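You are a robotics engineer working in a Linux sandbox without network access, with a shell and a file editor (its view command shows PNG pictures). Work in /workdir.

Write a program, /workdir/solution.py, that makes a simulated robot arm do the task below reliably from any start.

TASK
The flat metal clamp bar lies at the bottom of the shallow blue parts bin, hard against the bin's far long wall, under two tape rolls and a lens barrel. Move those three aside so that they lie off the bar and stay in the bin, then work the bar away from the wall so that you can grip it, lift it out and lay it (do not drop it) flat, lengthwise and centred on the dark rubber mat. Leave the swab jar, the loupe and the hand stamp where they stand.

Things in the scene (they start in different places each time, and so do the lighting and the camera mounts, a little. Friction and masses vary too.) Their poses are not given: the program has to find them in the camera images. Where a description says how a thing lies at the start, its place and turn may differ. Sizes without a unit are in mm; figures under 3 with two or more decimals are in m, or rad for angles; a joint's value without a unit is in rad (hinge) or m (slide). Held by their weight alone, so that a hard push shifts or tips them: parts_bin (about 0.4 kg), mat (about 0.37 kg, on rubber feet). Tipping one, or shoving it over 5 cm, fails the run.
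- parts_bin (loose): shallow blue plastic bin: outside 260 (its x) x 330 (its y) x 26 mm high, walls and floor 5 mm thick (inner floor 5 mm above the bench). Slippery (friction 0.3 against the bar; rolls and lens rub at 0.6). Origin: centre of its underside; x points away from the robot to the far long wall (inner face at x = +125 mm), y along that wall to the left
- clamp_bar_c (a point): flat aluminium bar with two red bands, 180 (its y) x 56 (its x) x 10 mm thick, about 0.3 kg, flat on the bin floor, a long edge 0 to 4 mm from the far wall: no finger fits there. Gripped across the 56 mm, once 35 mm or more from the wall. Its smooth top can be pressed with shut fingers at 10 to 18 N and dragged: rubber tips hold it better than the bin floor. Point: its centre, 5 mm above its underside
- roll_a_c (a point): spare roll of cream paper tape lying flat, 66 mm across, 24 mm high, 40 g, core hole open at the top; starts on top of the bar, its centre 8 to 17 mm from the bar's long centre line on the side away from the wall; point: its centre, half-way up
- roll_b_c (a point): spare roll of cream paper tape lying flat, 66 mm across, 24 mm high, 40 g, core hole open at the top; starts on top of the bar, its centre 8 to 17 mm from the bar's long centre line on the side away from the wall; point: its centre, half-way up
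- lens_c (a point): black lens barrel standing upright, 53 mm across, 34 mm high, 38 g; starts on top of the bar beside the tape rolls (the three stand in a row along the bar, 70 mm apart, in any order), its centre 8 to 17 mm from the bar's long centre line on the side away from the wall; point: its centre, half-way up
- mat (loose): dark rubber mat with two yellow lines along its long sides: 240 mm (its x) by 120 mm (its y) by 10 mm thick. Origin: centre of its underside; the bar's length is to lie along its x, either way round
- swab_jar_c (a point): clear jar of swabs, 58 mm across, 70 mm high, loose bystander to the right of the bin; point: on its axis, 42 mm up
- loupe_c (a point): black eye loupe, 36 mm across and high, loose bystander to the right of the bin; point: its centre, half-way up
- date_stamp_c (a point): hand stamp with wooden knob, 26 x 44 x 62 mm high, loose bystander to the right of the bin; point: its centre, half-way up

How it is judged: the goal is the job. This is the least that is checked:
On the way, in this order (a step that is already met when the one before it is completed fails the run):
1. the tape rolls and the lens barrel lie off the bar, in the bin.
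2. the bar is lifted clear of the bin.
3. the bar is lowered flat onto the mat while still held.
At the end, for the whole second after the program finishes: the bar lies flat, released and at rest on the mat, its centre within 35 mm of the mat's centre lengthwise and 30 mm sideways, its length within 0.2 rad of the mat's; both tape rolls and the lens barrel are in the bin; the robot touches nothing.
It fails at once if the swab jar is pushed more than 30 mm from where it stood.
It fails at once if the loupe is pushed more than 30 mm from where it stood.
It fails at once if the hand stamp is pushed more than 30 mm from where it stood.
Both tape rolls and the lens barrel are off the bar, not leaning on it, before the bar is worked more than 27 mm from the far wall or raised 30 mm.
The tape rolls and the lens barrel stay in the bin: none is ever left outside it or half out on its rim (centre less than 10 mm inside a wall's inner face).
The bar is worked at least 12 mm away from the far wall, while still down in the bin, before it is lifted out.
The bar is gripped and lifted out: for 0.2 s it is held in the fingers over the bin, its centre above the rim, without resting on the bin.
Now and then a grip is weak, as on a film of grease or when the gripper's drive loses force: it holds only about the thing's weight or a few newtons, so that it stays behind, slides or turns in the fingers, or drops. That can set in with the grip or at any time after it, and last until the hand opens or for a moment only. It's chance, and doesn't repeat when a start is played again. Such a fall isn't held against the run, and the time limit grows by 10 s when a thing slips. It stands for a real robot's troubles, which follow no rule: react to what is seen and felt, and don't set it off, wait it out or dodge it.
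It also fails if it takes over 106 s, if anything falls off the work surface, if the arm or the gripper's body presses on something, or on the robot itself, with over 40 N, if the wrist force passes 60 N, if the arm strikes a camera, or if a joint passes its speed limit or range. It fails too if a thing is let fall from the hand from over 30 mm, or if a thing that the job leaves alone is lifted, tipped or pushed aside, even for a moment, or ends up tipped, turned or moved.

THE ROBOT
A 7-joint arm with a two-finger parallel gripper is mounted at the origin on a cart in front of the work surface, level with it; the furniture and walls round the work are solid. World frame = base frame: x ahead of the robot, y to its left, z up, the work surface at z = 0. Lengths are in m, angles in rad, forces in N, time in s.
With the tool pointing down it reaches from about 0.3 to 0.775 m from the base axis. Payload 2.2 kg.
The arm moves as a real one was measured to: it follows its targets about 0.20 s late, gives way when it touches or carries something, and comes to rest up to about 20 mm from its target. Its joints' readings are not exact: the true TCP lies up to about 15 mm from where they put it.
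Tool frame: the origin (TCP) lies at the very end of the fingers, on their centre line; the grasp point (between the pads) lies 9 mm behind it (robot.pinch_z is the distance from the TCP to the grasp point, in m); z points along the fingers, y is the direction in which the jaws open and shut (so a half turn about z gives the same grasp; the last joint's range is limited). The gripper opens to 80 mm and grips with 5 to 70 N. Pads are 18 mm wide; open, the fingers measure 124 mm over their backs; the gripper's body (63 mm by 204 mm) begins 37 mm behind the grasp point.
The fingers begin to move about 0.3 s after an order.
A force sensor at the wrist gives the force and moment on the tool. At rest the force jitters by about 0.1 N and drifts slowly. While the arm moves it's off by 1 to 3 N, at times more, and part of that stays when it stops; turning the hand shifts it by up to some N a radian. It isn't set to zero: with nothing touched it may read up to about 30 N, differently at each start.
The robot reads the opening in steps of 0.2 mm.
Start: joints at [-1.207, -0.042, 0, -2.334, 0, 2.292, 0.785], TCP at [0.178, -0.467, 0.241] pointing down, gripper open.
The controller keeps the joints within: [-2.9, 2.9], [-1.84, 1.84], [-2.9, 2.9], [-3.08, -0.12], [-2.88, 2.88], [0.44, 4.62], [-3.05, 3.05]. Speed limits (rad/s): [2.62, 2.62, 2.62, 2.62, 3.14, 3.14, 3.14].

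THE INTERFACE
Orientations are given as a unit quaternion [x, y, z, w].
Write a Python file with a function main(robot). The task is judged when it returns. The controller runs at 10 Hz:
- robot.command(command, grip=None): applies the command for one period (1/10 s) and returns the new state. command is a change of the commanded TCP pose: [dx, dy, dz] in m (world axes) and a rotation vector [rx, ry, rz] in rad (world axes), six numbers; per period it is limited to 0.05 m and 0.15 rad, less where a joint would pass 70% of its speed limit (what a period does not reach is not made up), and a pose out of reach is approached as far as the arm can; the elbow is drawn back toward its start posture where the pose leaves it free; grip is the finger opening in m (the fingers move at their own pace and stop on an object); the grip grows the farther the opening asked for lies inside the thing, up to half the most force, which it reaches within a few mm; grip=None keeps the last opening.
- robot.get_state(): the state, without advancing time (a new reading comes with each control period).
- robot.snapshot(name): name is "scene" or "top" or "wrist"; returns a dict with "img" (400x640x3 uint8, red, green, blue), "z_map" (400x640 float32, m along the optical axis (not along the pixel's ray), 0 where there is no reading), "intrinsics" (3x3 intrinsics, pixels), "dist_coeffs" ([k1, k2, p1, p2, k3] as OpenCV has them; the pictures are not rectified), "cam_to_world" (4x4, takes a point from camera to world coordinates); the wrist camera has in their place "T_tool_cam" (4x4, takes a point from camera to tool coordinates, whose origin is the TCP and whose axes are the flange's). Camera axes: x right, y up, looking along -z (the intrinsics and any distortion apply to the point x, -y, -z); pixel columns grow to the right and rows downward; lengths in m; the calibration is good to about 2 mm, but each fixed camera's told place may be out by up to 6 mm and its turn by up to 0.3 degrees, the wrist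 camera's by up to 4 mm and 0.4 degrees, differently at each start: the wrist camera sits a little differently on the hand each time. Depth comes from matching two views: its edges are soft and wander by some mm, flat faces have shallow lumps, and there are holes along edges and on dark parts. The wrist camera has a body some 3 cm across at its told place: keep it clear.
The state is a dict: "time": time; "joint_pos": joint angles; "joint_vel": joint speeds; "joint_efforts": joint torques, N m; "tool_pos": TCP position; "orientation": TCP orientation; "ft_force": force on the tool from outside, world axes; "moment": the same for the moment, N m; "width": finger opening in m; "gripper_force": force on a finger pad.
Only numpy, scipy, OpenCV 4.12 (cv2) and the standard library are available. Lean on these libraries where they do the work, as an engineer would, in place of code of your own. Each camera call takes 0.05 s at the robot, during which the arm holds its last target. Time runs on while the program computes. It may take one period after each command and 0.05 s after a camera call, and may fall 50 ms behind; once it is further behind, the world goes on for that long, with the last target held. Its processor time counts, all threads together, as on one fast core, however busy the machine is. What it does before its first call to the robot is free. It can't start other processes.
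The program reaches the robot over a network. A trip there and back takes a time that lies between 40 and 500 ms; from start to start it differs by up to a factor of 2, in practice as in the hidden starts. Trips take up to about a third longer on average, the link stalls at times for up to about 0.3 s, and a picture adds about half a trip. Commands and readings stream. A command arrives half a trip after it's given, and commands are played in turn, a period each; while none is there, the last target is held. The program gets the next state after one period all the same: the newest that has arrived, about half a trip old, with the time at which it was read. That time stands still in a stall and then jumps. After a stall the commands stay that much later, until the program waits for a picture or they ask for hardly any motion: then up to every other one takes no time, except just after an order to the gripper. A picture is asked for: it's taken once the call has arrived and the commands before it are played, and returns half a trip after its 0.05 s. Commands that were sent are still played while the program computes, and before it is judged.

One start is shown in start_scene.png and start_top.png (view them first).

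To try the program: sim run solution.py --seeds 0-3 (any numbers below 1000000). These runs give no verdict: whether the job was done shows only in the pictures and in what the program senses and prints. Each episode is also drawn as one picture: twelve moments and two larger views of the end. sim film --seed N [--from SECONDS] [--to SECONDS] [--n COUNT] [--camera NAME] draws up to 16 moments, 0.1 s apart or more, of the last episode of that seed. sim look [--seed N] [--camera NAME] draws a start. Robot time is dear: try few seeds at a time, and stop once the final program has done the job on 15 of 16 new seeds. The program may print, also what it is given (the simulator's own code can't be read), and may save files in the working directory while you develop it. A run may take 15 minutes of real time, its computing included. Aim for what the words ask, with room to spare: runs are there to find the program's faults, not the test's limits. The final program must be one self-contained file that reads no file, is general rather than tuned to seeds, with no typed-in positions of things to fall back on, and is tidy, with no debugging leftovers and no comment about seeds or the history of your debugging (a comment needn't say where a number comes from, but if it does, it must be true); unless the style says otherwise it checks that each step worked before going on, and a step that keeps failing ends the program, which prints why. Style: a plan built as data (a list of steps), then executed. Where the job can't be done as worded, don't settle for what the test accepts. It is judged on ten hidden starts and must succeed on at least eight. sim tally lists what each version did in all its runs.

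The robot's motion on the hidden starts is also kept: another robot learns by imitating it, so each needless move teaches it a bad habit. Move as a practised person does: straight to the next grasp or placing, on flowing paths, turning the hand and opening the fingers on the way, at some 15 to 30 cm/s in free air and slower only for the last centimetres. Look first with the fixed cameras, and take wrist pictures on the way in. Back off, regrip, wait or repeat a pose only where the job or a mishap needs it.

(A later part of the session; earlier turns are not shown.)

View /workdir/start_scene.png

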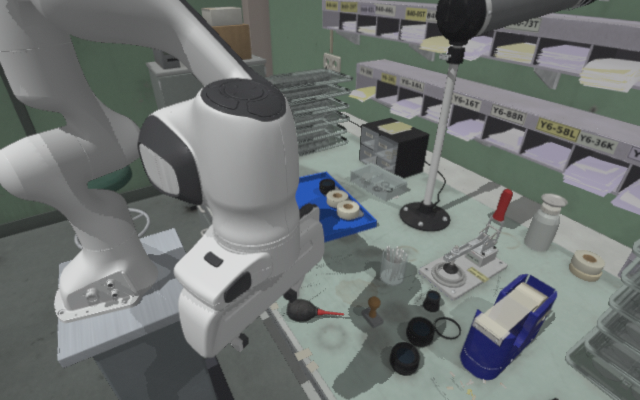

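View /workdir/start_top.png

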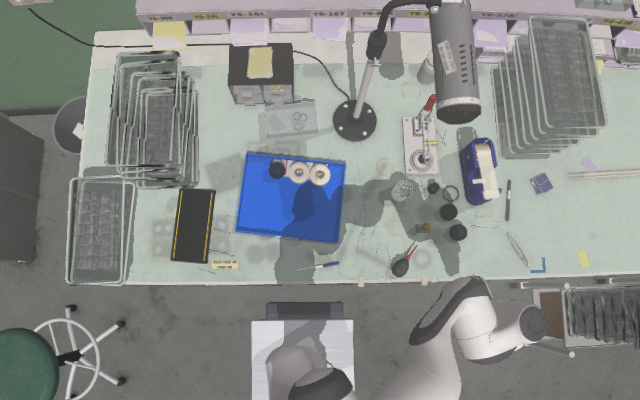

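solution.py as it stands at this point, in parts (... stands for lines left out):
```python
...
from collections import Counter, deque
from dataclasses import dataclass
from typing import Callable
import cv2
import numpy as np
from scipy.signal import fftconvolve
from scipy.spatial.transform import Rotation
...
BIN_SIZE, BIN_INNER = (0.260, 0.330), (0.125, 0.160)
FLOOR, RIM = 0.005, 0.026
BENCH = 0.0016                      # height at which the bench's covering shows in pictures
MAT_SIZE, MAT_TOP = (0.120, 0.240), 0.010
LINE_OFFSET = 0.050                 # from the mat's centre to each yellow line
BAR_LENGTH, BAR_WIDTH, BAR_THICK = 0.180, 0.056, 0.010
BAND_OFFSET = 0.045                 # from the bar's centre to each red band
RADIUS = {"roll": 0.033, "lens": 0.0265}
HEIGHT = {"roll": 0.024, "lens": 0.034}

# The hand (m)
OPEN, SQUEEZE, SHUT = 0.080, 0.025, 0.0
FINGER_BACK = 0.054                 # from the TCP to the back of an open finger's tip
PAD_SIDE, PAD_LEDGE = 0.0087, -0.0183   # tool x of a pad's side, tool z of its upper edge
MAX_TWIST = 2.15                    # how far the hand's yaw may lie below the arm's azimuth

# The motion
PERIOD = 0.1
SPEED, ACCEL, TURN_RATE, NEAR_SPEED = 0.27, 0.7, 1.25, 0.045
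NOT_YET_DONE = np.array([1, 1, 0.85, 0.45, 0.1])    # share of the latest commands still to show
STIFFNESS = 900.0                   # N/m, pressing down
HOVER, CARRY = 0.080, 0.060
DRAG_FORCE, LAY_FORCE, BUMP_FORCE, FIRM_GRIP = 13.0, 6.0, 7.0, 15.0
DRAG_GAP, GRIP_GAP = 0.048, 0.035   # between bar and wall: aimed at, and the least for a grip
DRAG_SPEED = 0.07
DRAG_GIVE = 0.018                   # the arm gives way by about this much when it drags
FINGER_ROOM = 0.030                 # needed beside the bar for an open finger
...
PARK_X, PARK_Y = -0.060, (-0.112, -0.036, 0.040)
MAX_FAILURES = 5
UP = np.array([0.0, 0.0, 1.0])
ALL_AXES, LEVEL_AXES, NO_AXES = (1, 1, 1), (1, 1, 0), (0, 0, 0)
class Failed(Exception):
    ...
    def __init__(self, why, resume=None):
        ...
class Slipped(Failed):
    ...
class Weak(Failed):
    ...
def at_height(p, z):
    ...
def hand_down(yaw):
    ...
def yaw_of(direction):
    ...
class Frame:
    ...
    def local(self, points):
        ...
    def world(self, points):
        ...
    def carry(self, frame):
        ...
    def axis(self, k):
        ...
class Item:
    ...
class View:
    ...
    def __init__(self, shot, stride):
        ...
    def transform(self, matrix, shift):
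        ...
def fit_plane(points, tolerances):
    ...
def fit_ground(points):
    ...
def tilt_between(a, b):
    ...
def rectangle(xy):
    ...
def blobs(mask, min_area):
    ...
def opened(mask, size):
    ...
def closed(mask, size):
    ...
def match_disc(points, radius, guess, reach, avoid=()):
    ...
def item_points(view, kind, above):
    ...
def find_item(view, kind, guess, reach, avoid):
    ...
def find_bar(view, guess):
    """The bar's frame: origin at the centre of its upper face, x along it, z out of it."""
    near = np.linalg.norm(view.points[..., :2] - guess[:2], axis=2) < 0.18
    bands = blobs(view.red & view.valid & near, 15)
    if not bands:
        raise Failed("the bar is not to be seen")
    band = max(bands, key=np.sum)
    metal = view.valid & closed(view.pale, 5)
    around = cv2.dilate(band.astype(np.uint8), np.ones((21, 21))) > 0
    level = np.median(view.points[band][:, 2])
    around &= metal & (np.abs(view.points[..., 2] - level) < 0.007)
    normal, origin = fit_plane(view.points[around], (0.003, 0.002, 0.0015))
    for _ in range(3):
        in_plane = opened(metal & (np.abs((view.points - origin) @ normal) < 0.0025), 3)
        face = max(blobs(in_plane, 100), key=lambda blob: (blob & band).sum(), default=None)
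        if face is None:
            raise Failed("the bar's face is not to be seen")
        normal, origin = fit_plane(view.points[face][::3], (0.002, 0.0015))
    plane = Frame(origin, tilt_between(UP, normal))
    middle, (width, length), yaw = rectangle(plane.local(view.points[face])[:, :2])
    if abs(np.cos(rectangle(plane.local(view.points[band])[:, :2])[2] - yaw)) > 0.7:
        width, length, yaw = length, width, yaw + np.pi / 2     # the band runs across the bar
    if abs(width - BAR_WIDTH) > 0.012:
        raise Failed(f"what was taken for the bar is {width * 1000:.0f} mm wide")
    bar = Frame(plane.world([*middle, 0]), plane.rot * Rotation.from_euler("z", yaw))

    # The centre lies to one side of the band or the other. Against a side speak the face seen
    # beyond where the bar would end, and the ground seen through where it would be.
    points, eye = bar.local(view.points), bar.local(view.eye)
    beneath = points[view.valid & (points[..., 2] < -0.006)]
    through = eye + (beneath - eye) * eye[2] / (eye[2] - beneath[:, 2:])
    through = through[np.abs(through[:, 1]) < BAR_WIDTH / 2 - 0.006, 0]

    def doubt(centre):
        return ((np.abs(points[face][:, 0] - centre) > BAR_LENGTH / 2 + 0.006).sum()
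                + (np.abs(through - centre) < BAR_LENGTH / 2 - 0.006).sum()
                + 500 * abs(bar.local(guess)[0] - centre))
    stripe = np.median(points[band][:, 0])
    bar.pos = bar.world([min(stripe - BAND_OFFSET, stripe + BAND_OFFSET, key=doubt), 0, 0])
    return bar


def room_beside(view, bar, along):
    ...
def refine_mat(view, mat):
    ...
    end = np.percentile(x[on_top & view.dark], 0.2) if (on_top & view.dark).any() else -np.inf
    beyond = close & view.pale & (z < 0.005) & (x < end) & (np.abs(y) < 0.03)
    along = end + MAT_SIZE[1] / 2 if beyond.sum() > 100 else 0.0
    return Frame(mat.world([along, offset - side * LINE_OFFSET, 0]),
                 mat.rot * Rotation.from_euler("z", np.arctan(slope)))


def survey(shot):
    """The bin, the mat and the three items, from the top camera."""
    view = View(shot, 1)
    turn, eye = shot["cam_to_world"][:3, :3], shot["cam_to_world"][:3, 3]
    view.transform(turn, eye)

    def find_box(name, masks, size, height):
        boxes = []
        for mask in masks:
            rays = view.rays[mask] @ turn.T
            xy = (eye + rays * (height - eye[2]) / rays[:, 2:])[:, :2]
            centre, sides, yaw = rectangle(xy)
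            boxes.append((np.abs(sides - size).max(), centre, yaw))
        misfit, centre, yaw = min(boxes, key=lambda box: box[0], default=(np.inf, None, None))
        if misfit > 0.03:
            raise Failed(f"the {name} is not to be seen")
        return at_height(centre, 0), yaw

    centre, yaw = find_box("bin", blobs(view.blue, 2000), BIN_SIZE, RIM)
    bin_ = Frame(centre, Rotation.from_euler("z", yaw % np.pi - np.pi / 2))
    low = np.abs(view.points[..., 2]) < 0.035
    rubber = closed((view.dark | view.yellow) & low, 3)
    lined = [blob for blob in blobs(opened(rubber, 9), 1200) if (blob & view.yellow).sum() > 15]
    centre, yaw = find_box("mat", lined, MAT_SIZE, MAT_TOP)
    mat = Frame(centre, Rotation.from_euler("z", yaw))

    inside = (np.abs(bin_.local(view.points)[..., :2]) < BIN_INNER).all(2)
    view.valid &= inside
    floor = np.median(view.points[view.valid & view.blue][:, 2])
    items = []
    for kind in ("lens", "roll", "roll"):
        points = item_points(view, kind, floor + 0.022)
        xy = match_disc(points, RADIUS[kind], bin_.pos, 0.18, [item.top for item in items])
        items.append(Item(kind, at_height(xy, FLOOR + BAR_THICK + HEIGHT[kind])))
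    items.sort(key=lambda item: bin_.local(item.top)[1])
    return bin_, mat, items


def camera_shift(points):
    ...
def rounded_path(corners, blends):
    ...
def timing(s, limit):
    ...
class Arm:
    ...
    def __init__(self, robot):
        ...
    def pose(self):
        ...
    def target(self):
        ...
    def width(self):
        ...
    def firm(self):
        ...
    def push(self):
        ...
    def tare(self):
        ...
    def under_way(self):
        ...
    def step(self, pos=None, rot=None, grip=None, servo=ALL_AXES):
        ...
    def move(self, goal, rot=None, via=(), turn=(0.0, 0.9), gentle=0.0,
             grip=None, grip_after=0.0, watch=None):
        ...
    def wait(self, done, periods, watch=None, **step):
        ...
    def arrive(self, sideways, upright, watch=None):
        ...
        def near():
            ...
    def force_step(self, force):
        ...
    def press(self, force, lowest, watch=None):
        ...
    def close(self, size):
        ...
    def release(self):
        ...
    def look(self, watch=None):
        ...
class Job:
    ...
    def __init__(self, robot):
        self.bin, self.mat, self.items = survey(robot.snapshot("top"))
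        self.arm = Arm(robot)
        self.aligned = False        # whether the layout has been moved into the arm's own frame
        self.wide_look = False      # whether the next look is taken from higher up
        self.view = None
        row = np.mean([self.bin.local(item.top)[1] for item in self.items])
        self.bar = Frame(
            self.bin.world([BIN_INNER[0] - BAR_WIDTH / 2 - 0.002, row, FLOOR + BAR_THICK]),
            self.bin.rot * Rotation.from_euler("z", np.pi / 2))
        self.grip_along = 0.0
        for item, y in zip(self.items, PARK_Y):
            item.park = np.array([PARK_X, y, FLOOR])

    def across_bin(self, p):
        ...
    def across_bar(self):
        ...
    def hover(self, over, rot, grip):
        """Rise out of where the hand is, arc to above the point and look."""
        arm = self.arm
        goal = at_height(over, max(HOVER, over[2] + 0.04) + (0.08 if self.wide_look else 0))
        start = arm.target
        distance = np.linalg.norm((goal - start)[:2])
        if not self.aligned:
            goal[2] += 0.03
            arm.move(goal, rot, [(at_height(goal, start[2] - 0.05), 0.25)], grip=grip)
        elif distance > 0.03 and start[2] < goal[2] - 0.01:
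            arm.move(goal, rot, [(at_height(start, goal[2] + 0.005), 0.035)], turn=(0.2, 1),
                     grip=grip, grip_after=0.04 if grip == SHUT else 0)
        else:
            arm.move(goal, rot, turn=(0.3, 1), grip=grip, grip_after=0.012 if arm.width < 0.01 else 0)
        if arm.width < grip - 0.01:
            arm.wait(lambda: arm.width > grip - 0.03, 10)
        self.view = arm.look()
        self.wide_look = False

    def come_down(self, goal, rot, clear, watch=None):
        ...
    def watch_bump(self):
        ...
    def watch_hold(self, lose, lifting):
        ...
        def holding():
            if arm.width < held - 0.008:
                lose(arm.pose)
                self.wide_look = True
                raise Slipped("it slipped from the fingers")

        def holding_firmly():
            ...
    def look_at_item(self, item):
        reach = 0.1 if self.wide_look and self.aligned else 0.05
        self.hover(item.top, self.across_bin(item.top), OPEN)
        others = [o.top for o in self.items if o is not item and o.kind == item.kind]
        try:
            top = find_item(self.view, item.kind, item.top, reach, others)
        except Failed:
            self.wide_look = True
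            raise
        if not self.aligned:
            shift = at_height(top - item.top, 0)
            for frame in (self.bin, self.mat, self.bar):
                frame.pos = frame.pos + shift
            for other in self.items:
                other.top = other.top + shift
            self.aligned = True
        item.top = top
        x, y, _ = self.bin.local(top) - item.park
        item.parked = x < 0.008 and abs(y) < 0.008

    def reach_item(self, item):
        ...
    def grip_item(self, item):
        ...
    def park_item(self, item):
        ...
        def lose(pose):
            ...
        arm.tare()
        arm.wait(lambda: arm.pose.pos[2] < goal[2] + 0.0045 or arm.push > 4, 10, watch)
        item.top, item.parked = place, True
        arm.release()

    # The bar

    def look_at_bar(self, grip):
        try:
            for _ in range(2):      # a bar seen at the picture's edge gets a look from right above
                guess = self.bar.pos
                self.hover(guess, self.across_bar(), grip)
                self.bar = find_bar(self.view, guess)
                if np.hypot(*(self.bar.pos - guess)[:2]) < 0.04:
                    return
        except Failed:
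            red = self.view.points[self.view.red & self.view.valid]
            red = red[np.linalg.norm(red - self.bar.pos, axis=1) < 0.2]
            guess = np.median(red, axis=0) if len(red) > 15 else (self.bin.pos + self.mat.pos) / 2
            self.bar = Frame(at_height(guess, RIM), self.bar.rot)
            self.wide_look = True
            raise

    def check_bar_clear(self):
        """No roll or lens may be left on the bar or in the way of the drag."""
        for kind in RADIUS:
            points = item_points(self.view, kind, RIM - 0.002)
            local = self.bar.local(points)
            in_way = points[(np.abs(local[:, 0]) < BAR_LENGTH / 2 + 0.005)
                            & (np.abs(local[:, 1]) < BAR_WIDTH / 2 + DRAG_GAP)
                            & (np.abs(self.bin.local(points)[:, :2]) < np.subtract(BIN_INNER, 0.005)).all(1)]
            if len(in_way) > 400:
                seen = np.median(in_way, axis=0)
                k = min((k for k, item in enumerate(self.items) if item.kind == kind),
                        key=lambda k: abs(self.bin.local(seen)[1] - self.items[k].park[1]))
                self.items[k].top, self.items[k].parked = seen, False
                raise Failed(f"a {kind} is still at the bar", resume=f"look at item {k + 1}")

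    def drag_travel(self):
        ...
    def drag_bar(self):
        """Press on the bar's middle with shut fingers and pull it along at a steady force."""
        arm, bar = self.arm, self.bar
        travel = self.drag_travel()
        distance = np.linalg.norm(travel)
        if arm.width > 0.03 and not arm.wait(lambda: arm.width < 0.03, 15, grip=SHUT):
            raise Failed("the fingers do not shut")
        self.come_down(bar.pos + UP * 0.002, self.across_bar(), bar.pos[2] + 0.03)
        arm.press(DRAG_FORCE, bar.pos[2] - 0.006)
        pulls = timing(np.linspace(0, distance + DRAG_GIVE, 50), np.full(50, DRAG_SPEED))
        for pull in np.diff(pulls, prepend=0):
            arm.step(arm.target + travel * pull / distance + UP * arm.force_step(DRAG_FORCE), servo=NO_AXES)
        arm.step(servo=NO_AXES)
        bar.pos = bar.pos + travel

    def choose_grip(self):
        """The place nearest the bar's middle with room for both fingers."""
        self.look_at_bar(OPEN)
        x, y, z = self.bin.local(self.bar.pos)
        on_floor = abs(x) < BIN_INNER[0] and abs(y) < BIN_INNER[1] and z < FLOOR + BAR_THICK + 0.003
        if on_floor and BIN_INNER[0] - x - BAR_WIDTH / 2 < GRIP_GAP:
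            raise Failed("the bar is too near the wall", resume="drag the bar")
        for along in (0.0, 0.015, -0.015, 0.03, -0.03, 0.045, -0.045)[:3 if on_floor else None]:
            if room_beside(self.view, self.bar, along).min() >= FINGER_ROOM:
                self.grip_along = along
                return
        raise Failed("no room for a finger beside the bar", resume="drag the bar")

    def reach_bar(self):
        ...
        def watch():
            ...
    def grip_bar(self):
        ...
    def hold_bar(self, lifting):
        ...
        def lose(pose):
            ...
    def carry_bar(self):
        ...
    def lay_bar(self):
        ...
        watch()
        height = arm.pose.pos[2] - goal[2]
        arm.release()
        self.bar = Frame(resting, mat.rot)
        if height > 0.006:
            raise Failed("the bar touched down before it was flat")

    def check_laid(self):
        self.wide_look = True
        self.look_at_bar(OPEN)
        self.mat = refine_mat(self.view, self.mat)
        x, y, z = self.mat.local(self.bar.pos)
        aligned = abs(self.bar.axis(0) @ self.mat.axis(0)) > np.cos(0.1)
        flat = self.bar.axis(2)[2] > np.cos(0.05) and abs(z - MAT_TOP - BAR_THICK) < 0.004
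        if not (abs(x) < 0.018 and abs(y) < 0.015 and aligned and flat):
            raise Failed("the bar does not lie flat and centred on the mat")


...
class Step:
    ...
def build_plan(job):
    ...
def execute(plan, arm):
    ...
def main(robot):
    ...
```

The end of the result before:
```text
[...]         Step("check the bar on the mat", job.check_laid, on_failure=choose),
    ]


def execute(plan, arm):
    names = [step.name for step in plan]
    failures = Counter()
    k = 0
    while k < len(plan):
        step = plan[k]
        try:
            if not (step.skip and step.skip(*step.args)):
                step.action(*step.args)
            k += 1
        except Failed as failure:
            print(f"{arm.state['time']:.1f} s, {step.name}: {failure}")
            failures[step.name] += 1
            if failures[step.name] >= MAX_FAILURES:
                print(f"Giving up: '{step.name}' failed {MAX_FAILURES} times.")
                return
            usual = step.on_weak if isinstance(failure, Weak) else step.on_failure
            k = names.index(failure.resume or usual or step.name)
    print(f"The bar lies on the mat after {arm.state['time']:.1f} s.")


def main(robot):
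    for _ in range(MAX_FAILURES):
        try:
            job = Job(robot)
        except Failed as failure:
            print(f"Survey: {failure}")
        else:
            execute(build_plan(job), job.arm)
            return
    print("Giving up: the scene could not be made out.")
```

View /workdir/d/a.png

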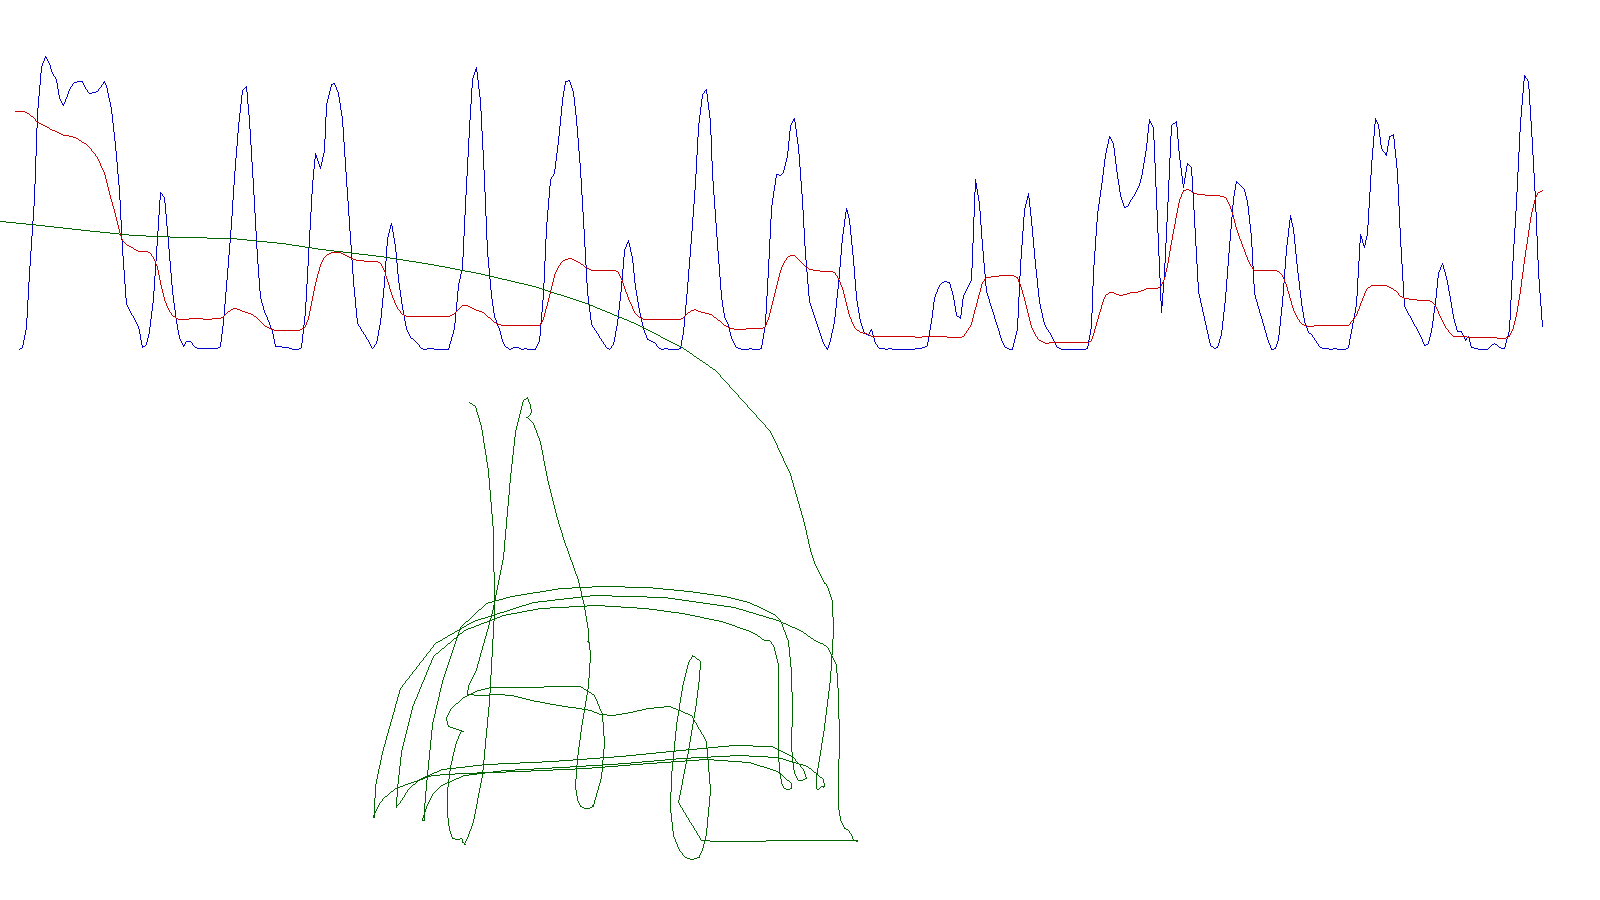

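```bash
cd /workdir; python - <<'E'
import numpy as np,pickle
from solution import *
np.set_printoptions(precision=3,suppress=True)
for f,part,cen,h in(('d/run_221267868.pkl','hand',[0,0,-.085],[.032,.102,.04]),('d/run_219956508.pkl','wrist',[0,0,-.25],[.055,.055,.12])):
    L,S=pickle.load(open(f,'rb'));b,m,it=survey(S[0][2]);v=View(S[0][2],1);T=S[0][2]['cam_to_world'];v.transform(T[:3,:3],T[:3,3])
    P=v.points[v.valid];P=P[(P[:,2]>.03)&(P[:,0]>.36)&(P[:,0]<1)&(abs(P[:,1])<.7)&~(abs(b.local(P)[:,:2])<[.14,.175]).all(1)]
    for n,c,g,s,t,be,f0 in L:
        F=Frame(s['tool_pos']-be,Rotation.from_quat(s['orientation']));d=np.linalg.norm(np.maximum(abs(F.local(P)-cen)-h,0),axis=1);k=np.argsort(d)[3]
        if d[k]<.016 and 'drag' not in n:print(part,n,round(s['time'],1),F.pos,round(np.degrees(yaw_of(F.axis(0)))),P[k],round(d[k],3),(s['ft_force']-L[0][3]['ft_force']).round(1))
E
sim film --seed 4 --from 1.5 --to 5 --n 8 --camera scene
```

```text
hand lay the bar 38.4 [0.501 0.255 0.049] -16 [0.566 0.351 0.171] 0.014 [-2.2  1.3 -3.9]
hand lay the bar 38.4 [0.501 0.254 0.049] -16 [0.566 0.351 0.171] 0.014 [-2.3  1.4 -3.7]
hand lay the bar 38.6 [0.502 0.256 0.049] -16 [0.563 0.355 0.174] 0.013 [-2.2  1.2 -4.1]
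hand lay the bar 38.7 [0.503 0.258 0.049] -16 [0.566 0.352 0.174] 0.011 [-1.7  1.3 -3.1]
hand lay the bar 38.8 [0.505 0.26  0.048] -16 [0.566 0.351 0.171] 0.008 [-2.   1.2  0.8]
hand lay the bar 38.9 [0.507 0.263 0.044] -16 [0.57  0.352 0.093] 0.006 [-2.1  1.4  0.5]
hand lay the bar 38.9 [0.507 0.264 0.039] -16 [0.564 0.358 0.091] 0.005 [-2.6  1.7 -0.4]
hand lay the bar 39.1 [0.507 0.265 0.03 ] -16 [0.568 0.354 0.074] 0.005 [-1.5  1.5 -0.2]
hand lay the bar 39.2 [0.507 0.264 0.023] -16 [0.568 0.353 0.087] 0.004 [-2.   1.8  0.2]
hand lay the bar 39.3 [0.507 0.264 0.018] -16 [0.568 0.353 0.087] 0.004 [-13.4  -9.4  32.8]
hand choose the grip 39.4 [0.509 0.264 0.019] -16 [0.567 0.355 0.093] 0.002 [-2.2  1.2 -0.1]
hand choose the grip 39.5 [0.51  0.265 0.019] -16 [0.568 0.351 0.072] 0.002 [-2.   1.4  0.1]
hand choose the grip 39.6 [0.51  0.266 0.02 ] -16 [0.568 0.353 0.087] 0.002 [-2.2  1.5 -0.2]
hand choose the grip 39.6 [0.51  0.267 0.019] -16 [0.568 0.353 0.087] 0.002 [-2.5  1.3  0.2]
hand choose the grip 39.8 [0.51  0.268 0.021] -16 [0.568 0.357 0.074] 0.001 [-2.5  0.5 -0.5]
hand choose the grip 39.9 [0.512 0.269 0.028] -16 [0.564 0.358 0.091] 0.0 [-2.5  1.5 -1.3]
hand choose the grip 40.0 [0.515 0.269 0.043] -16 [0.566 0.351 0.171] 0.0 [-2.4  1.  -1.1]
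hand choose the grip 40.1 [0.517 0.269 0.061] -16 [0.57  0.352 0.146] 0.0 [-1.9  0.9 -0.1]
hand choose the grip 40.2 [0.519 0.267 0.089] -16 [0.567 0.356 0.192] 0.0 [-2.2  2.4 -0.1]
hand choose the grip 40.3 [0.518 0.266 0.117] -16 [0.568 0.345 0.189] 0.0 [-2.5  1.3  1.3]
hand choose the grip 40.4 [0.517 0.265 0.136] -16 [0.57  0.345 0.191] 0.0 [-2.   0.2  0.8]
hand choose the grip 40.5 [0.514 0.264 0.151] -16 [0.575 0.353 0.239] 0.006 [-2.5  0.8  1. ]
hand choose the grip 40.6 [0.512 0.263 0.158] -16 [0.569 0.344 0.291] 0.008 [-2.2  1.2  0.2]
hand reach the bar 40.9 [0.507 0.262 0.157] -16 [0.569 0.344 0.291] 0.011 [-2.1  1.3 -0.2]
hand reach the bar 41.0 [0.507 0.262 0.157] -16 [0.569 0.344 0.291] 0.011 [-2.   1.3 -0.1]
hand reach the bar 41.1 [0.507 0.262 0.157] -16 [0.569 0.344 0.291] 0.012 [-2.   1.2  0.1]
hand reach the bar 41.2 [0.506 0.262 0.155] -16 [0.57  0.353 0.193] 0.013 [-1.9  1.2  1. ]
hand reach the bar 41.3 [0.505 0.261 0.149] -16 [0.562 0.354 0.189] 0.007 [-2.3  1.7  1.1]
hand reach the bar 41.4 [0.505 0.261 0.137] -16 [0.562 0.354 0.189] 0.004 [-2.   1.3  1.4]
hand reach the bar 41.5 [0.504 0.259 0.117] -16 [0.565 0.351 0.188] 0.006 [-2.7  1.9  0.2]
hand reach the bar 41.6 [0.503 0.257 0.092] -17 [0.567 0.348 0.191] 0.008 [-2.6  1.3 -0.5]
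hand reach the bar 41.7 [0.501 0.255 0.066] -17 [0.568 0.345 0.189] 0.01 [-1.6  1.4 -0.8]
hand reach the bar 41.8 [0.499 0.253 0.044] -17 [0.569 0.336 0.083] 0.014 [-2.2  1.1 -1.2]
hand reach the bar 41.9 [0.497 0.252 0.027] -17 [0.568 0.348 0.072] 0.015 [-2.5  1.8 -1.7]
hand reach the bar 42.0 [0.497 0.253 0.019] -17 [0.57  0.343 0.091] 0.014 [-2.4  1.1 -1.1]
hand reach the bar 42.1 [0.498 0.253 0.015] -17 [0.57  0.343 0.091] 0.013 [-1.9  1.3 -0.2]
hand reach the bar 42.2 [0.5   0.254 0.013] -17 [0.57  0.343 0.091] 0.012 [-2.1  1.1 -0.2]
hand reach the bar 42.3 [0.501 0.255 0.012] -17 [0.569 0.336 0.083] 0.01 [-2.   0.9 -0.4]
hand grip the bar 42.4 [0.503 0.257 0.012] -17 [0.57  0.346 0.092] 0.009 [-2.6  1.3 -0.2]
hand grip the bar 42.5 [0.504 0.257 0.012] -17 [0.57  0.343 0.091] 0.008 [-2.1  1.1 -0.1]
hand grip the bar 42.6 [0.505 0.258 0.012] -17 [0.57  0.343 0.091] 0.008 [-2.   1.3 -0. ]
hand grip the bar 42.7 [0.505 0.258 0.012] -17 [0.57  0.343 0.091] 0.008 [-2.2  1.3 -0.2]
hand grip the bar 42.8 [0.505 0.258 0.012] -17 [0.57  0.343 0.091] 0.008 [-2.3  1.3 -0.1]
hand grip the bar 42.9 [0.505 0.257 0.012] -17 [0.57  0.343 0.091] 0.008 [-2.3  1.2 -0.2]
hand grip the bar 43.0 [0.505 0.258 0.012] -17 [0.569 0.34  0.082] 0.008 [-3.  -0.5 -0. ]
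hand carry the bar 43.1 [0.505 0.258 0.012] -17 [0.569 0.34  0.082] 0.008 [-3.5  0.9  1.3]
hand carry the bar 43.2 [0.505 0.258 0.012] -17 [0.569 0.34  0.082] 0.008 [-3.7  0.9  1.6]
hand carry the bar 43.3 [0.505 0.258 0.012] -17 [0.569 0.34  0.082] 0.008 [-3.8  0.5  2. ]
hand carry the bar 43.4 [0.505 0.258 0.012] -17 [0.569 0.34  0.082] 0.008 [-3.6  0.7  1.8]
hand carry the bar 43.4 [0.505 0.258 0.012] -17 [0.569 0.34  0.082] 0.008 [-3.6  0.7  1.8]
hand carry the bar 43.6 [0.506 0.259 0.017] -17 [0.57  0.35  0.079] 0.007 [-2.5  1.4 -4.3]
hand carry the bar 43.7 [0.506 0.259 0.02 ] -17 [0.57  0.346 0.092] 0.006 [-1.7  1.8 -3.8]
hand carry the bar 43.8 [0.506 0.259 0.024] -17 [0.57  0.346 0.092] 0.006 [-2.   1.2 -4.4]
hand lay the bar 44.6 [0.507 0.265 0.046] -16 [0.567 0.358 0.093] 0.005 [-1.9  1.2 -3.8]
hand lay the bar 44.6 [0.507 0.265 0.046] -16 [0.567 0.358 0.093] 0.005 [-2.   1.2 -3.7]
hand lay the bar 44.7 [0.507 0.265 0.046] -16 [0.567 0.358 0.093] 0.005 [-1.9  1.3 -3.9]
hand lay the bar 44.9 [0.507 0.265 0.045] -16 [0.566 0.352 0.174] 0.005 [-2.   1.4 -3.1]
hand lay the bar 45.0 [0.506 0.265 0.041] -16 [0.564 0.358 0.091] 0.005 [-2.7  1.3 -3.5]
hand lay the bar 45.1 [0.505 0.264 0.034] -16 [0.564 0.358 0.091] 0.006 [-2.2  1.3 -3.8]
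hand lay the bar 45.2 [0.505 0.264 0.027] -16 [0.568 0.353 0.087] 0.006 [-1.9  1.3 -4.4]
hand lay the bar 45.2 [0.505 0.264 0.02 ] -16 [0.568 0.353 0.087] 0.006 [-2.1  1.4 -3.9]
hand lay the bar 45.4 [0.505 0.265 0.015] -16 [0.568 0.353 0.087] 0.005 [-2.3  1.7 -4.2]
hand lay the bar 45.5 [0.506 0.265 0.013] -16 [0.568 0.353 0.087] 0.004 [-3.5  0.2 -1.4]
hand lay the bar 45.5 [0.508 0.266 0.014] -16 [0.568 0.353 0.087] 0.003 [-2.   1.2 -4.1]
hand lay the bar 45.6 [0.509 0.267 0.014] -16 [0.568 0.353 0.087] 0.002 [-1.7  1.  -3.7]
hand lay the bar 45.8 [0.51  0.268 0.013] -16 [0.568 0.357 0.074] 0.001 [-1.8  1.5 -4.1]
hand lay the bar 45.9 [0.51  0.268 0.013] -16 [0.568 0.357 0.074] 0.001 [-3.8  0.2  0.1]
hand lay the bar 46.0 [0.51  0.268 0.013] -16 [0.568 0.357 0.074] 0.001 [-3.6  0.2  0. ]
hand lay the bar 46.1 [0.51  0.268 0.013] -16 [0.568 0.357 0.074] 0.001 [-3.7  0.1  0.6]
hand lay the bar 46.1 [0.51  0.268 0.013] -16 [0.568 0.357 0.074] 0.001 [-3.8 -0.   0.8]
hand lay the bar 46.2 [0.51  0.268 0.013] -16 [0.568 0.357 0.074] 0.001 [-3.9  0.   1. ]
hand lay the bar 46.4 [0.51  0.268 0.013] -16 [0.568 0.357 0.074] 0.001 [-3.9 -0.   1.2]
hand lay the bar 46.5 [0.51  0.268 0.013] -16 [0.568 0.357 0.074] 0.001 [-4.  -0.1  1.4]
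hand lay the bar 46.5 [0.51  0.268 0.013] -16 [0.568 0.357 0.074] 0.001 [-3.9 -0.1  1.4]
hand lay the bar 46.6 [0.51  0.268 0.013] -16 [0.568 0.357 0.074] 0.001 [-3.9 -0.1  1.6]
hand lay the bar 46.8 [0.51  0.268 0.013] -16 [0.568 0.357 0.074] 0.001 [-4.  -0.2  1.8]
hand lay the bar 46.9 [0.51  0.268 0.013] -16 [0.568 0.357 0.074] 0.001 [-4.  -0.2  2. ]
hand lay the bar 47.0 [0.51  0.268 0.013] -16 [0.568 0.357 0.074] 0.001 [-4.1 -0.3  2.1]
hand lay the bar 47.1 [0.51  0.268 0.012] -16 [0.568 0.354 0.074] 0.001 [-2.1  1.4 -0. ]
hand check the bar on the mat 47.2 [0.511 0.269 0.012] -16 [0.568 0.354 0.074] 0.0 [-2.3  1.3  0. ]
hand check the bar on the mat 47.3 [0.511 0.269 0.012] -16 [0.568 0.354 0.074] 0.0 [-2.   1.3  0.1]
hand check the bar on the mat 47.4 [0.511 0.269 0.012] -16 [0.568 0.354 0.074] 0.0 [-2.   1.2  0.3]
hand check the bar on the mat 47.5 [0.511 0.269 0.012] -16 [0.564 0.358 0.091] 0.0 [-2.2  1.1 -0.1]
hand check the bar on the mat 47.6 [0.512 0.27  0.015] -16 [0.567 0.355 0.093] 0.0 [-1.9  1.2 -1.8]
hand check the bar on the mat 47.7 [0.515 0.271 0.025] -16 [0.568 0.353 0.087] 0.0 [-1.2  1.5 -1.3]
hand check the bar on the mat 47.8 [0.517 0.272 0.041] -16 [0.565 0.356 0.163] 0.0 [-0.9  1.6 -1.4]
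hand check the bar on the mat 47.9 [0.519 0.272 0.068] -16 [0.564 0.361 0.192] 0.0 [-2.2  0.8 -0.1]
hand check the bar on the mat 48.0 [0.52  0.271 0.094] -16 [0.573 0.358 0.193] 0.0 [-2.8  0.8  0.9]
hand check the bar on the mat 48.0 [0.519 0.27  0.12 ] -16 [0.567 0.35  0.191] 0.0 [-1.6  1.5  0.2]
hand check the bar on the mat 48.2 [0.517 0.269 0.142] -16 [0.57  0.353 0.193] 0.0 [-2.4  1.6  1.1]
hand check the bar on the mat 48.3 [0.514 0.267 0.155] -16 [0.575 0.356 0.239] 0.006 [-2.4  1.3  0.6]
hand check the bar on the mat 48.3 [0.513 0.267 0.159] -16 [0.574 0.349 0.233] 0.008 [-2.4  1.8  0.3]
wrist look at item 1 2.6 [ 0.528 -0.24   0.192] -96 [ 0.577 -0.304  0.56 ] 0.007 [-0.4  1.2 -0. ]
wrist look at item 1 2.7 [ 0.55  -0.226  0.185] -97 [ 0.596 -0.286  0.566] 0.012 [-0.4  1.8  1.1]
picture: /workdir/pics/part_0_4.png
```

View /workdir/pics/part_0_4.png

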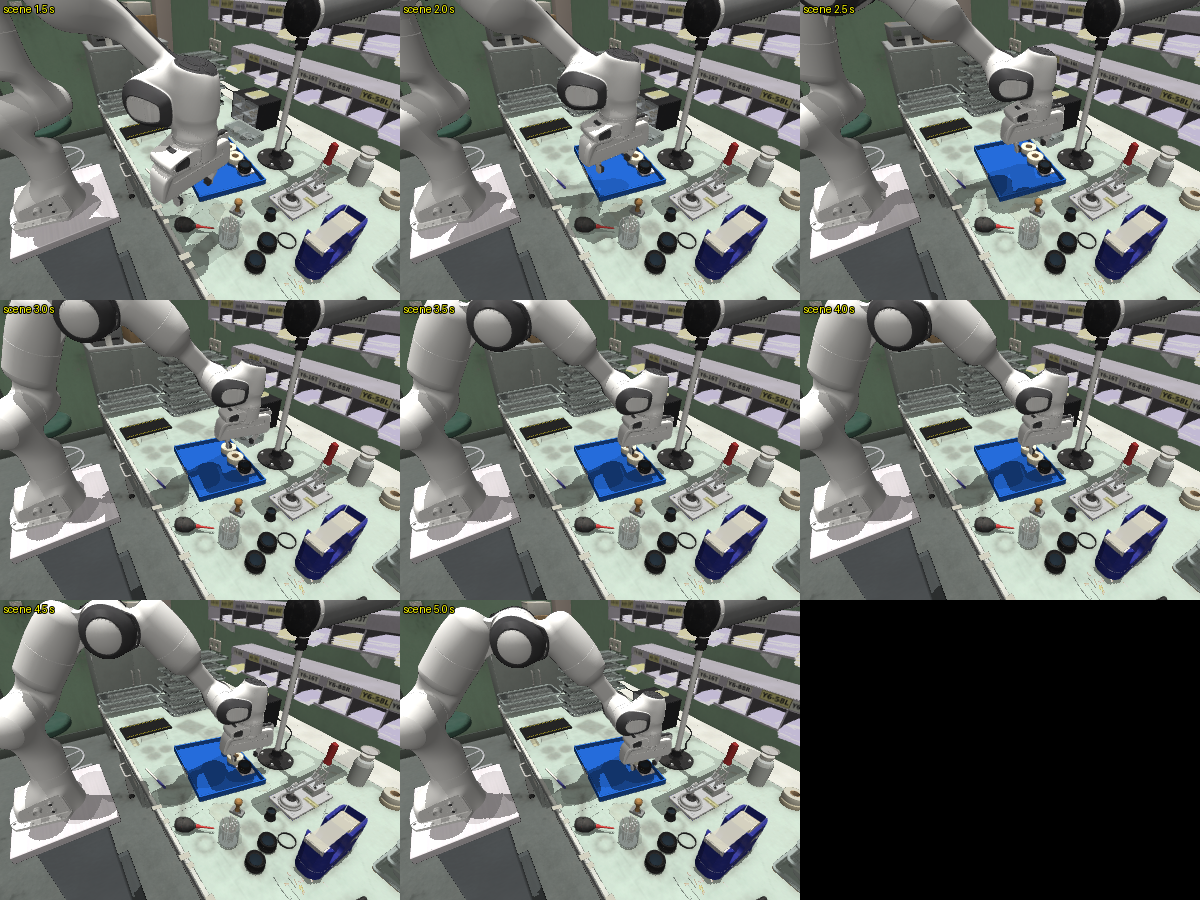

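```bash
cd /workdir; python - <<'E'
exec(open('ed.py').read())
rep("MAX_TWIST = 2.15 ","BODY = ((0.0, 0.0, 0.032, 0.102),   # x, y and half sizes, seen from above: the gripper's body\n        (0.066, 0.023, 0.018, 0.018))   # and the wrist camera\nMAX_TWIST = 2.15 ")
rep('''def survey(shot):
    """The bin, the mat and the three items, from the top camera."""''','''def set_back(mat, tall):
    """How far behind the mat's centre the hand must stay to keep clear of the tall points."""
    xy = mat.local(tall)[:, :2]
    for back in (0.0, 0.005, 0.010, 0.015):
        gaps = np.min([np.linalg.norm(np.maximum(np.abs(xy - [x - back, y]) - half, 0), axis=1)
                       for x, y, *half in BODY], axis=0)
        if (gaps < 0.018).sum() < 6:
            return back
    return 0.020


def survey(shot):
    """The bin, the mat, the three items and the points of tall things, from the top camera."""''')
rep("    inside = (np.abs(bin_","    tall = view.points[view.valid & (view.points[..., 2] > 0.05)]\n\n    inside = (np.abs(bin_")
rep('''"z", yaw))

    tall''','''"z", yaw))
    tall''')
rep("return bin_, mat, items","return bin_, mat, items, tall")
rep("self.bin, self.mat, self.items = survey(robot.snapshot(\"top\"))\n","self.bin, self.mat, self.items, tall = survey(robot.snapshot(\"top\"))\n        self.set_back = set_back(self.mat, tall)\n")
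between("        for along in (0.0, 0.015","            if room_beside",'''        forward = np.sign(self.across_bar().apply([1, 0, 0]) @ self.bar.axis(0))
        places = (-self.set_back, -0.015, 0.0, 0.015) + (() if on_floor else (-0.03, 0.03, -0.045, 0.045))
        for along in forward * np.array(places):
''')
rep("(at_height(goal, start[2] - 0.05), 0.25)","(at_height(goal, goal[2] + 0.04), 0.25)")
rep("    def look_at_bar(self, grip):","    def look_at_bar(self, grip, aside=0.0):")
rep("self.hover(guess, self.across_bar(), grip)","self.hover(guess + aside, self.across_bar(), grip)")
rep("        self.wide_look = True\n        self.look_at_bar(OPEN)\n",'        """Withdraw upwards and a little towards the robot, and see how the bar lies."""\n        self.wide_look = True\n        self.look_at_bar(OPEN, aside=-0.02 * self.mat.axis(0))\n')
rep("""            in_way = points[(np.abs(local[:, 0]) < BAR_LENGTH / 2 + 0.005)
                            & (np.abs(local[:, 1]) < BAR_WIDTH / 2 + DRAG_GAP)
                            & (np.abs(self.bin.local(points)[:, :2]) < np.subtract(BIN_INNER, 0.005)).all(1)]
""","""            in_bin = (np.abs(self.bin.local(points)[:, :2]) + 0.005 < BIN_INNER).all(1)
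            in_way = points[in_bin & (np.abs(local[:, 0]) < BAR_LENGTH / 2 + 0.005)
                            & (np.abs(local[:, 1]) < BAR_WIDTH / 2 + DRAG_GAP)]
""")
rep("""            arm.step(arm.target + travel * pull / distance + UP * arm.force_step(DRAG_FORCE), servo=NO_AXES)
""","""            advance = travel * pull / distance + UP * arm.force_step(DRAG_FORCE)
            arm.step(arm.target + advance, servo=NO_AXES)
""")
rep("""        if not self.aligned:
            goal[2] += 0.03""","""        if not self.aligned:        # the way in from the start, while the layout is still rough
            goal[2] += 0.03""")
rep("""    def check_laid(self):""","""    def check_laid(self):""")
save()
E
python - <<'E'
import numpy as np,pickle,glob,time
from solution import *
for f in sorted(glob.glob('d/run_*')):
    L,S=pickle.load(open(f,'rb'));t=time.process_time();b,m,it,tall=survey(S[0][2]);print(m.pos[:2].round(2),round(np.degrees(yaw_of(m.axis(0)))),set_back(m,tall),round(time.process_time()-t,2))
E
cat solution.py dbg.py > dev.py; sim run dev.py --seeds 7,10-12 | grep -v "reach item\|is clear: err"
```

```text
[0.41 0.32] 4 0.0 0.2
[0.39 0.35] -7 0.0 0.21
[0.5  0.23] 13 0.0 0.15
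[0.44 0.34] -6 0.0 0.15
[0.5  0.23] 13 0.0 0.15
[0.41 0.33] 0 0.0 0.16
[0.39 0.35] -7 0.0 0.18
[0.43 0.24] 6 0.0 0.15
[0.44 0.37] -13 0.0 0.15
[0.5  0.27] -16 0.02 0.17
[0.43 0.24] 6 0.0 0.16
[0.42 0.39] -17 0.0 0.16
[0.5  0.27] -16 0.02 0.17
[0.46 0.32] 13 0.0 0.16
seed 7: ran (36.16 s, 0.21 s of it while the program computed)
  peaks (forces smoothed over 0.04 s; joint_speed as a share of its limit): {'wrist_N': 16.7, 'joint_speed': 0.38}
  printed:
        3.8 look at item 1: err [-1.0, -2.6, -3.5] z 97.3 w 79.9 F 0.0 roll [87.4, -40.3, 39.1] bench 9.1
        5.7 grip item 1: err [1.8, -0.2, 1.6] z 31.6 w 64.1 F 0.6 
        7.8 park item 1: err [-0.3, -0.3, 1.2] z 20.8 w 68.3 F 0.9 
        9.8 look at item 2: err [-6.0, -0.9, -0.8] z 79.0 w 79.9 F 0.0 roll [83.0, 30.3, 39.0] bench 9.4
       11.6 grip item 2: err [2.4, -0.6, 0.8] z 30.8 w 64.1 F -0.1 
       14.1 park item 2: err [2.0, -1.0, 0.1] z 19.0 w 68.3 F -0.1 
       16.6 look at item 3: err [-6.0, -2.5, -0.7] z 88.3 w 79.9 F 0.0 lens [89.5, 101.7, 48.0] bench 9.3
       18.5 grip item 3: err [2.4, -0.3, 0.9] z 33.9 w 50.8 F 0.0 
       20.4 park item 3: err [0.3, 0.3, 0.7] z 23.6 w 55.5 F 0.2 
       22.4 look at the bar: err [-6.1, -0.8, -0.7] z 79.1 w 0.5 F 0.0 bar [97.5, 32.0, 14.8] rot [0.1, 0.1, 90.6] bench 9.4 room [3.3, inf]
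       25.8 drag the bar: err [42.0, -2.5, 18.1] z 13.3 w 0.5 F 13.3 bar [49.0, 32.0, 14.8] rot [0.1, 0.1, 90.6] bench 9.4
       27.2 choose the grip: err [-2.4, 0.8, -5.4] z 75.1 w 76.0 F 0.0 bar [47.9, 34.0, 14.9] rot [0.0, 0.0, 91.3] bench 9.0 room [51.8, 54.4]
       28.4 reach the bar: err [-3.8, -1.9, 2.1] z 7.0 w 79.9 F -0.2 bar [47.9, 34.0, 14.9] rot [0.0, 0.0, 91.3] bench 9.0
       29.2 grip the bar: err [2.1, -1.9, 1.6] z 6.6 w 55.7 F 0.3 bar [47.9, 34.0, 14.9] rot [0.0, 0.0, 91.3] bench 9.0
       31.8 carry the bar: err [-5.2, -5.8, -6.1] z 49.2 w 55.7 F 0.0 bar [-5.8, -13.0, 58.7] rot [0.2, 0.0, -0.6] bench 8.6 mat [507.1, 266.5] was [504.9, 258.5] lines [50.0]
       33.3 lay the bar: err [2.0, 0.4, -1.4] z 12.1 w 61.7 F 3.9 bar [0.0, 0.0, 20.0] rot [0.0, 0.0, 0.0] bench 8.6 rerr [0.0, 0.1, -0.5] q7 1.70
       34.8 check the bar on the mat: err [2.0, -2.7, -2.6] z 157.6 w 79.9 F 0.0 bar [-1.7, -2.4, 20.0] rot [0.0, -0.1, -1.3] bench 8.4 mat [510.5, 265.3] was [507.1, 266.5] lines [49.9, -49.5]
    The bar lies on the mat after 34.8 s.
    /workdir/d/run_221570984.pkl
seed 10: ran (39.68 s, 0.12 s of it while the program computed)
  peaks (forces smoothed over 0.04 s; joint_speed as a share of its limit): {'wrist_N': 16.56, 'joint_speed': 0.36}
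  printed:
        3.5 look at item 1: err [-1.9, -1.8, -2.9] z 97.9 w 79.9 F 0.0 roll [84.6, -100.3, 39.1] bench 9.2
        5.8 grip item 1: err [1.8, -1.0, 0.8] z 30.8 w 64.5 F 0.4 
        8.4 park item 1: err [-1.8, 0.8, -0.1] z 18.5 w 73.6 F 0.9 
       10.8 look at item 2: err [-6.2, -1.3, -0.4] z 79.7 w 79.9 F 0.0 roll [85.6, -29.7, 39.1] bench 9.0
       12.8 grip item 2: err [0.4, -0.7, -3.5] z 26.5 w 64.8 F 0.2 
       15.3 park item 2: err [-1.3, 1.1, 0.8] z 15.3 w 73.9 F -0.1 
       17.7 look at item 3: err [-6.2, -3.3, -0.8] z 88.5 w 79.9 F 0.0 lens [82.5, 40.3, 48.1] bench 8.8
       19.7 grip item 3: err [2.2, -0.2, 0.7] z 33.8 w 50.1 F 0.1 
       21.7 park item 3: err [-0.7, -1.5, 0.8] z 23.5 w 56.4 F -0.0 
       23.9 look at the bar: err [-6.2, -0.8, -0.6] z 79.0 w 0.5 F 0.0 bar [97.7, -29.5, 14.8] rot [0.1, 0.1, 90.6] bench 9.2 room [2.3, 99.4]
       27.2 drag the bar: err [49.8, -7.2, 18.9] z 13.7 w 0.5 F 14.1 bar [49.0, -29.5, 14.8] rot [0.1, 0.1, 90.6] bench 9.2
       28.9 choose the grip: err [-1.3, 1.0, -7.2] z 73.2 w 79.9 F 0.0 bar [49.9, -28.5, 15.0] rot [0.0, 0.0, 90.2] bench 8.8 room [50.2, 50.6]
       30.2 reach the bar: err [-4.9, 0.3, 1.7] z 6.7 w 79.9 F -0.4 bar [49.9, -28.5, 15.0] rot [0.0, 0.0, 90.2] bench 8.8
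       31.1 grip the bar: err [1.5, -0.8, 0.8] z 5.7 w 55.7 F 0.9 bar [49.9, -28.5, 15.0] rot [0.0, 0.0, 90.2] bench 8.8
       34.5 carry the bar: err [-2.4, -6.9, -5.3] z 50.2 w 55.7 F 0.0 bar [-4.1, -14.3, 59.9] rot [-1.2, -0.3, -0.5] bench 8.3 mat [400.6, 373.4] was [400.7, 363.9] lines [50.0]
       36.6 lay the bar: err [1.4, 1.1, 4.5] z 10.2 w 63.4 F 3.2 bar [0.0, 0.0, 20.0] rot [0.0, 0.0, 0.0] bench 8.3 rerr [-0.0, 0.0, -0.5] q7 1.67
       38.3 check the bar on the mat: err [1.7, -2.7, -3.1] z 156.9 w 79.9 F 0.0 bar [-1.6, -0.8, 20.0] rot [0.1, -0.0, -0.6] bench 8.4 mat [403.7, 373.0] was [400.6, 373.4] lines [49.8, -50.0]
    The bar lies on the mat after 38.3 s.
    /workdir/d/run_221587425.pkl
seed 11: ran (41.15 s, 0.24 s of it while the program computed)
  peaks (forces smoothed over 0.04 s; joint_speed as a share of its limit): {'wrist_N': 14.38, 'joint_speed': 0.34}
  printed:
        4.1 look at item 1: err [-2.2, -3.0, -2.7] z 100.1 w 79.9 F 0.0 roll [90.9, -35.3, 39.3] bench 7.2
        6.1 grip item 1: err [1.7, -0.4, 0.6] z 30.6 w 64.3 F 1.3 
        8.5 park item 1: err [-0.8, -1.0, 1.7] z 20.0 w 68.7 F -0.2 
       10.8 look at item 2: err [-5.8, -2.6, -0.7] z 87.2 w 79.9 F 0.0 lens [89.2, 33.4, 48.2] bench 8.3
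       12.8 grip item 2: err [1.5, -0.6, -0.1] z 33.1 w 50.1 F 0.0 
       15.3 park item 2: err [-0.7, 0.8, 1.9] z 23.8 w 63.4 F 0.4 
       17.6 look at item 3: err [-5.4, -4.7, -0.7] z 78.8 w 79.9 F 0.0 roll [88.9, 105.4, 39.1] bench 8.8
       19.7 grip item 3: err [1.4, 0.4, 0.4] z 30.4 w 64.5 F 0.5 
       20.6 park item 3: err [1.3, 0.5, 0.3] z 30.3 w 70.6 F 0.3 
    20.6 s, park item 3: the grip went weak
       21.4 grip item 3: err [1.2, 0.7, 0.3] z 30.3 w 64.5 F 0.6 
       23.6 park item 3: err [-0.9, -0.2, 2.1] z 20.3 w 67.3 F -0.1 
       25.8 look at the bar: err [-5.9, -2.1, -0.6] z 79.7 w 0.5 F 0.0 bar [100.2, 36.3, 14.8] rot [0.1, 0.1, 90.5] bench 8.5 room [3.5, 101.5]
       28.5 drag the bar: err [49.4, -5.8, 16.6] z 13.7 w 0.5 F 12.8 bar [49.0, 36.3, 14.8] rot [0.1, 0.1, 90.5] bench 8.5
       30.2 choose the grip: err [-0.9, 1.1, -3.3] z 76.7 w 79.9 F 0.0 bar [49.1, 39.0, 15.0] rot [0.1, 0.0, 91.8] bench 8.5 room [54.4, 49.1]
       31.5 reach the bar: err [-3.1, -2.0, 1.8] z 6.8 w 79.9 F -0.1 bar [49.1, 39.0, 15.0] rot [0.1, 0.0, 91.8] bench 8.5
       32.4 grip the bar: err [1.6, -1.2, 1.6] z 6.6 w 55.5 F 0.6 bar [49.1, 39.0, 15.0] rot [0.1, 0.0, 91.8] bench 8.5
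       35.6 carry the bar: err [-2.4, -6.7, -5.3] z 49.8 w 55.5 F 0.0 bar [-4.4, -12.1, 58.1] rot [0.0, -0.4, 0.9] bench 8.4 mat [460.8, 387.0] was [461.3, 379.8] lines [50.0]
       38.0 lay the bar: err [1.0, 0.7, 5.7] z 11.7 w 60.3 F 2.8 bar [0.0, 0.0, 20.0] rot [0.0, 0.0, 0.0] bench 8.4 rerr [-0.0, 0.0, -0.6] q7 1.56
       39.8 check the bar on the mat: err [1.9, -2.5, -3.6] z 156.3 w 79.9 F 0.0 bar [-10.1, -0.2, 20.1] rot [0.0, -0.0, -0.9] bench 8.5 mat [473.0, 386.8] was [460.8, 387.0] lines [50.1, -50.0]
    The bar lies on the mat after 39.8 s.
    /workdir/d/run_221578475.pkl
seed 12: ran (39.88 s, 0.19 s of it while the program computed)
  peaks (forces smoothed over 0.04 s; joint_speed as a share of its limit): {'wrist_N': 16.38, 'joint_speed': 0.35}
  printed:
        3.8 look at item 1: err [-2.7, -2.4, -2.2] z 99.3 w 79.9 F 0.0 roll [90.6, -89.3, 39.2] bench 8.5
        5.7 grip item 1: err [1.8, -0.4, 1.1] z 31.1 w 64.1 F 0.5 
        7.8 park item 1: err [0.1, 0.1, 1.4] z 20.3 w 66.2 F -0.0 
        9.8 look at item 2: err [-6.2, -2.0, -0.8] z 87.6 w 79.9 F 0.0 lens [83.7, -20.8, 48.0] bench 9.1
       11.7 grip item 2: err [2.1, -0.5, 0.7] z 33.7 w 50.8 F 0.1 
       13.9 park item 2: err [-0.2, 0.3, 2.0] z 24.8 w 54.8 F 0.3 
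       16.0 look at item 3: err [-6.0, -4.1, -0.6] z 79.6 w 79.9 F 0.0 roll [87.0, 52.9, 39.1] bench 8.9
       17.7 grip item 3: err [1.8, -0.3, 0.7] z 30.7 w 64.3 F 0.0 
       19.1 park item 3: err [2.0, 0.5, 1.5] z 31.5 w 65.9 F 0.5 
    19.1 s, park item 3: the grip went weak
       19.8 grip item 3: err [1.7, 0.8, 1.0] z 31.0 w 63.6 F 0.6 
       21.8 park item 3: err [-0.4, -1.5, 1.8] z 20.7 w 65.9 F -0.4 
       23.8 look at the bar: err [-6.2, -1.7, -0.8] z 78.6 w 0.5 F 0.0 bar [99.0, -18.1, 14.8] rot [0.1, 0.1, 90.9] bench 9.4 room [3.2, inf]
       27.2 drag the bar: err [44.6, -5.9, 17.2] z 13.1 w 0.5 F 13.8 bar [49.0, -18.1, 14.8] rot [0.1, 0.1, 90.9] bench 9.4
       28.7 choose the grip: err [-2.1, 0.7, -5.5] z 75.4 w 78.5 F 0.0 bar [48.5, -17.9, 15.0] rot [0.0, 0.0, 90.1] bench 8.5 room [53.6, 55.7]
       30.2 reach the bar: err [-4.0, 0.5, 1.1] z 6.1 w 79.9 F -0.4 bar [48.5, -17.9, 15.0] rot [0.0, 0.0, 90.1] bench 8.5
       31.1 grip the bar: err [1.1, 0.0, 1.2] z 6.2 w 55.7 F 0.7 bar [48.5, -17.9, 15.0] rot [0.0, 0.0, 90.1] bench 8.5
       34.5 carry the bar: err [-2.0, -6.4, -5.2] z 50.2 w 55.7 F 0.0 bar [-1.2, -17.7, 58.8] rot [-0.8, -0.9, -0.4] bench 8.1 mat [410.3, 411.6] was [407.2, 400.2] lines [50.0]
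       36.6 lay the bar: err [0.8, 0.7, 5.6] z 11.4 w 58.5 F 2.9 bar [0.0, 0.0, 20.0] rot [0.0, 0.0, 0.0] bench 8.1 rerr [-0.1, 0.1, -0.5] q7 1.95
       38.5 check the bar on the mat: err [2.2, -2.6, -3.3] z 156.2 w 79.9 F 0.0 bar [-0.4, 0.0, 20.1] rot [-0.0, -0.0, -0.8] bench 8.5 mat [411.8, 411.0] was [410.3, 411.6] lines [49.9, -50.0]
    The bar lies on the mat after 38.5 s.
    /workdir/d/run_221580887.pkl
seed 7 drawn, picture: /workdir/pics/film_24_7.png
seed 10 drawn, picture: /workdir/pics/film_24_10.png
seed 11 drawn, picture: /workdir/pics/film_24_11.png
seed 12 drawn, picture: /workdir/pics/film_24_12.png
4 run
```

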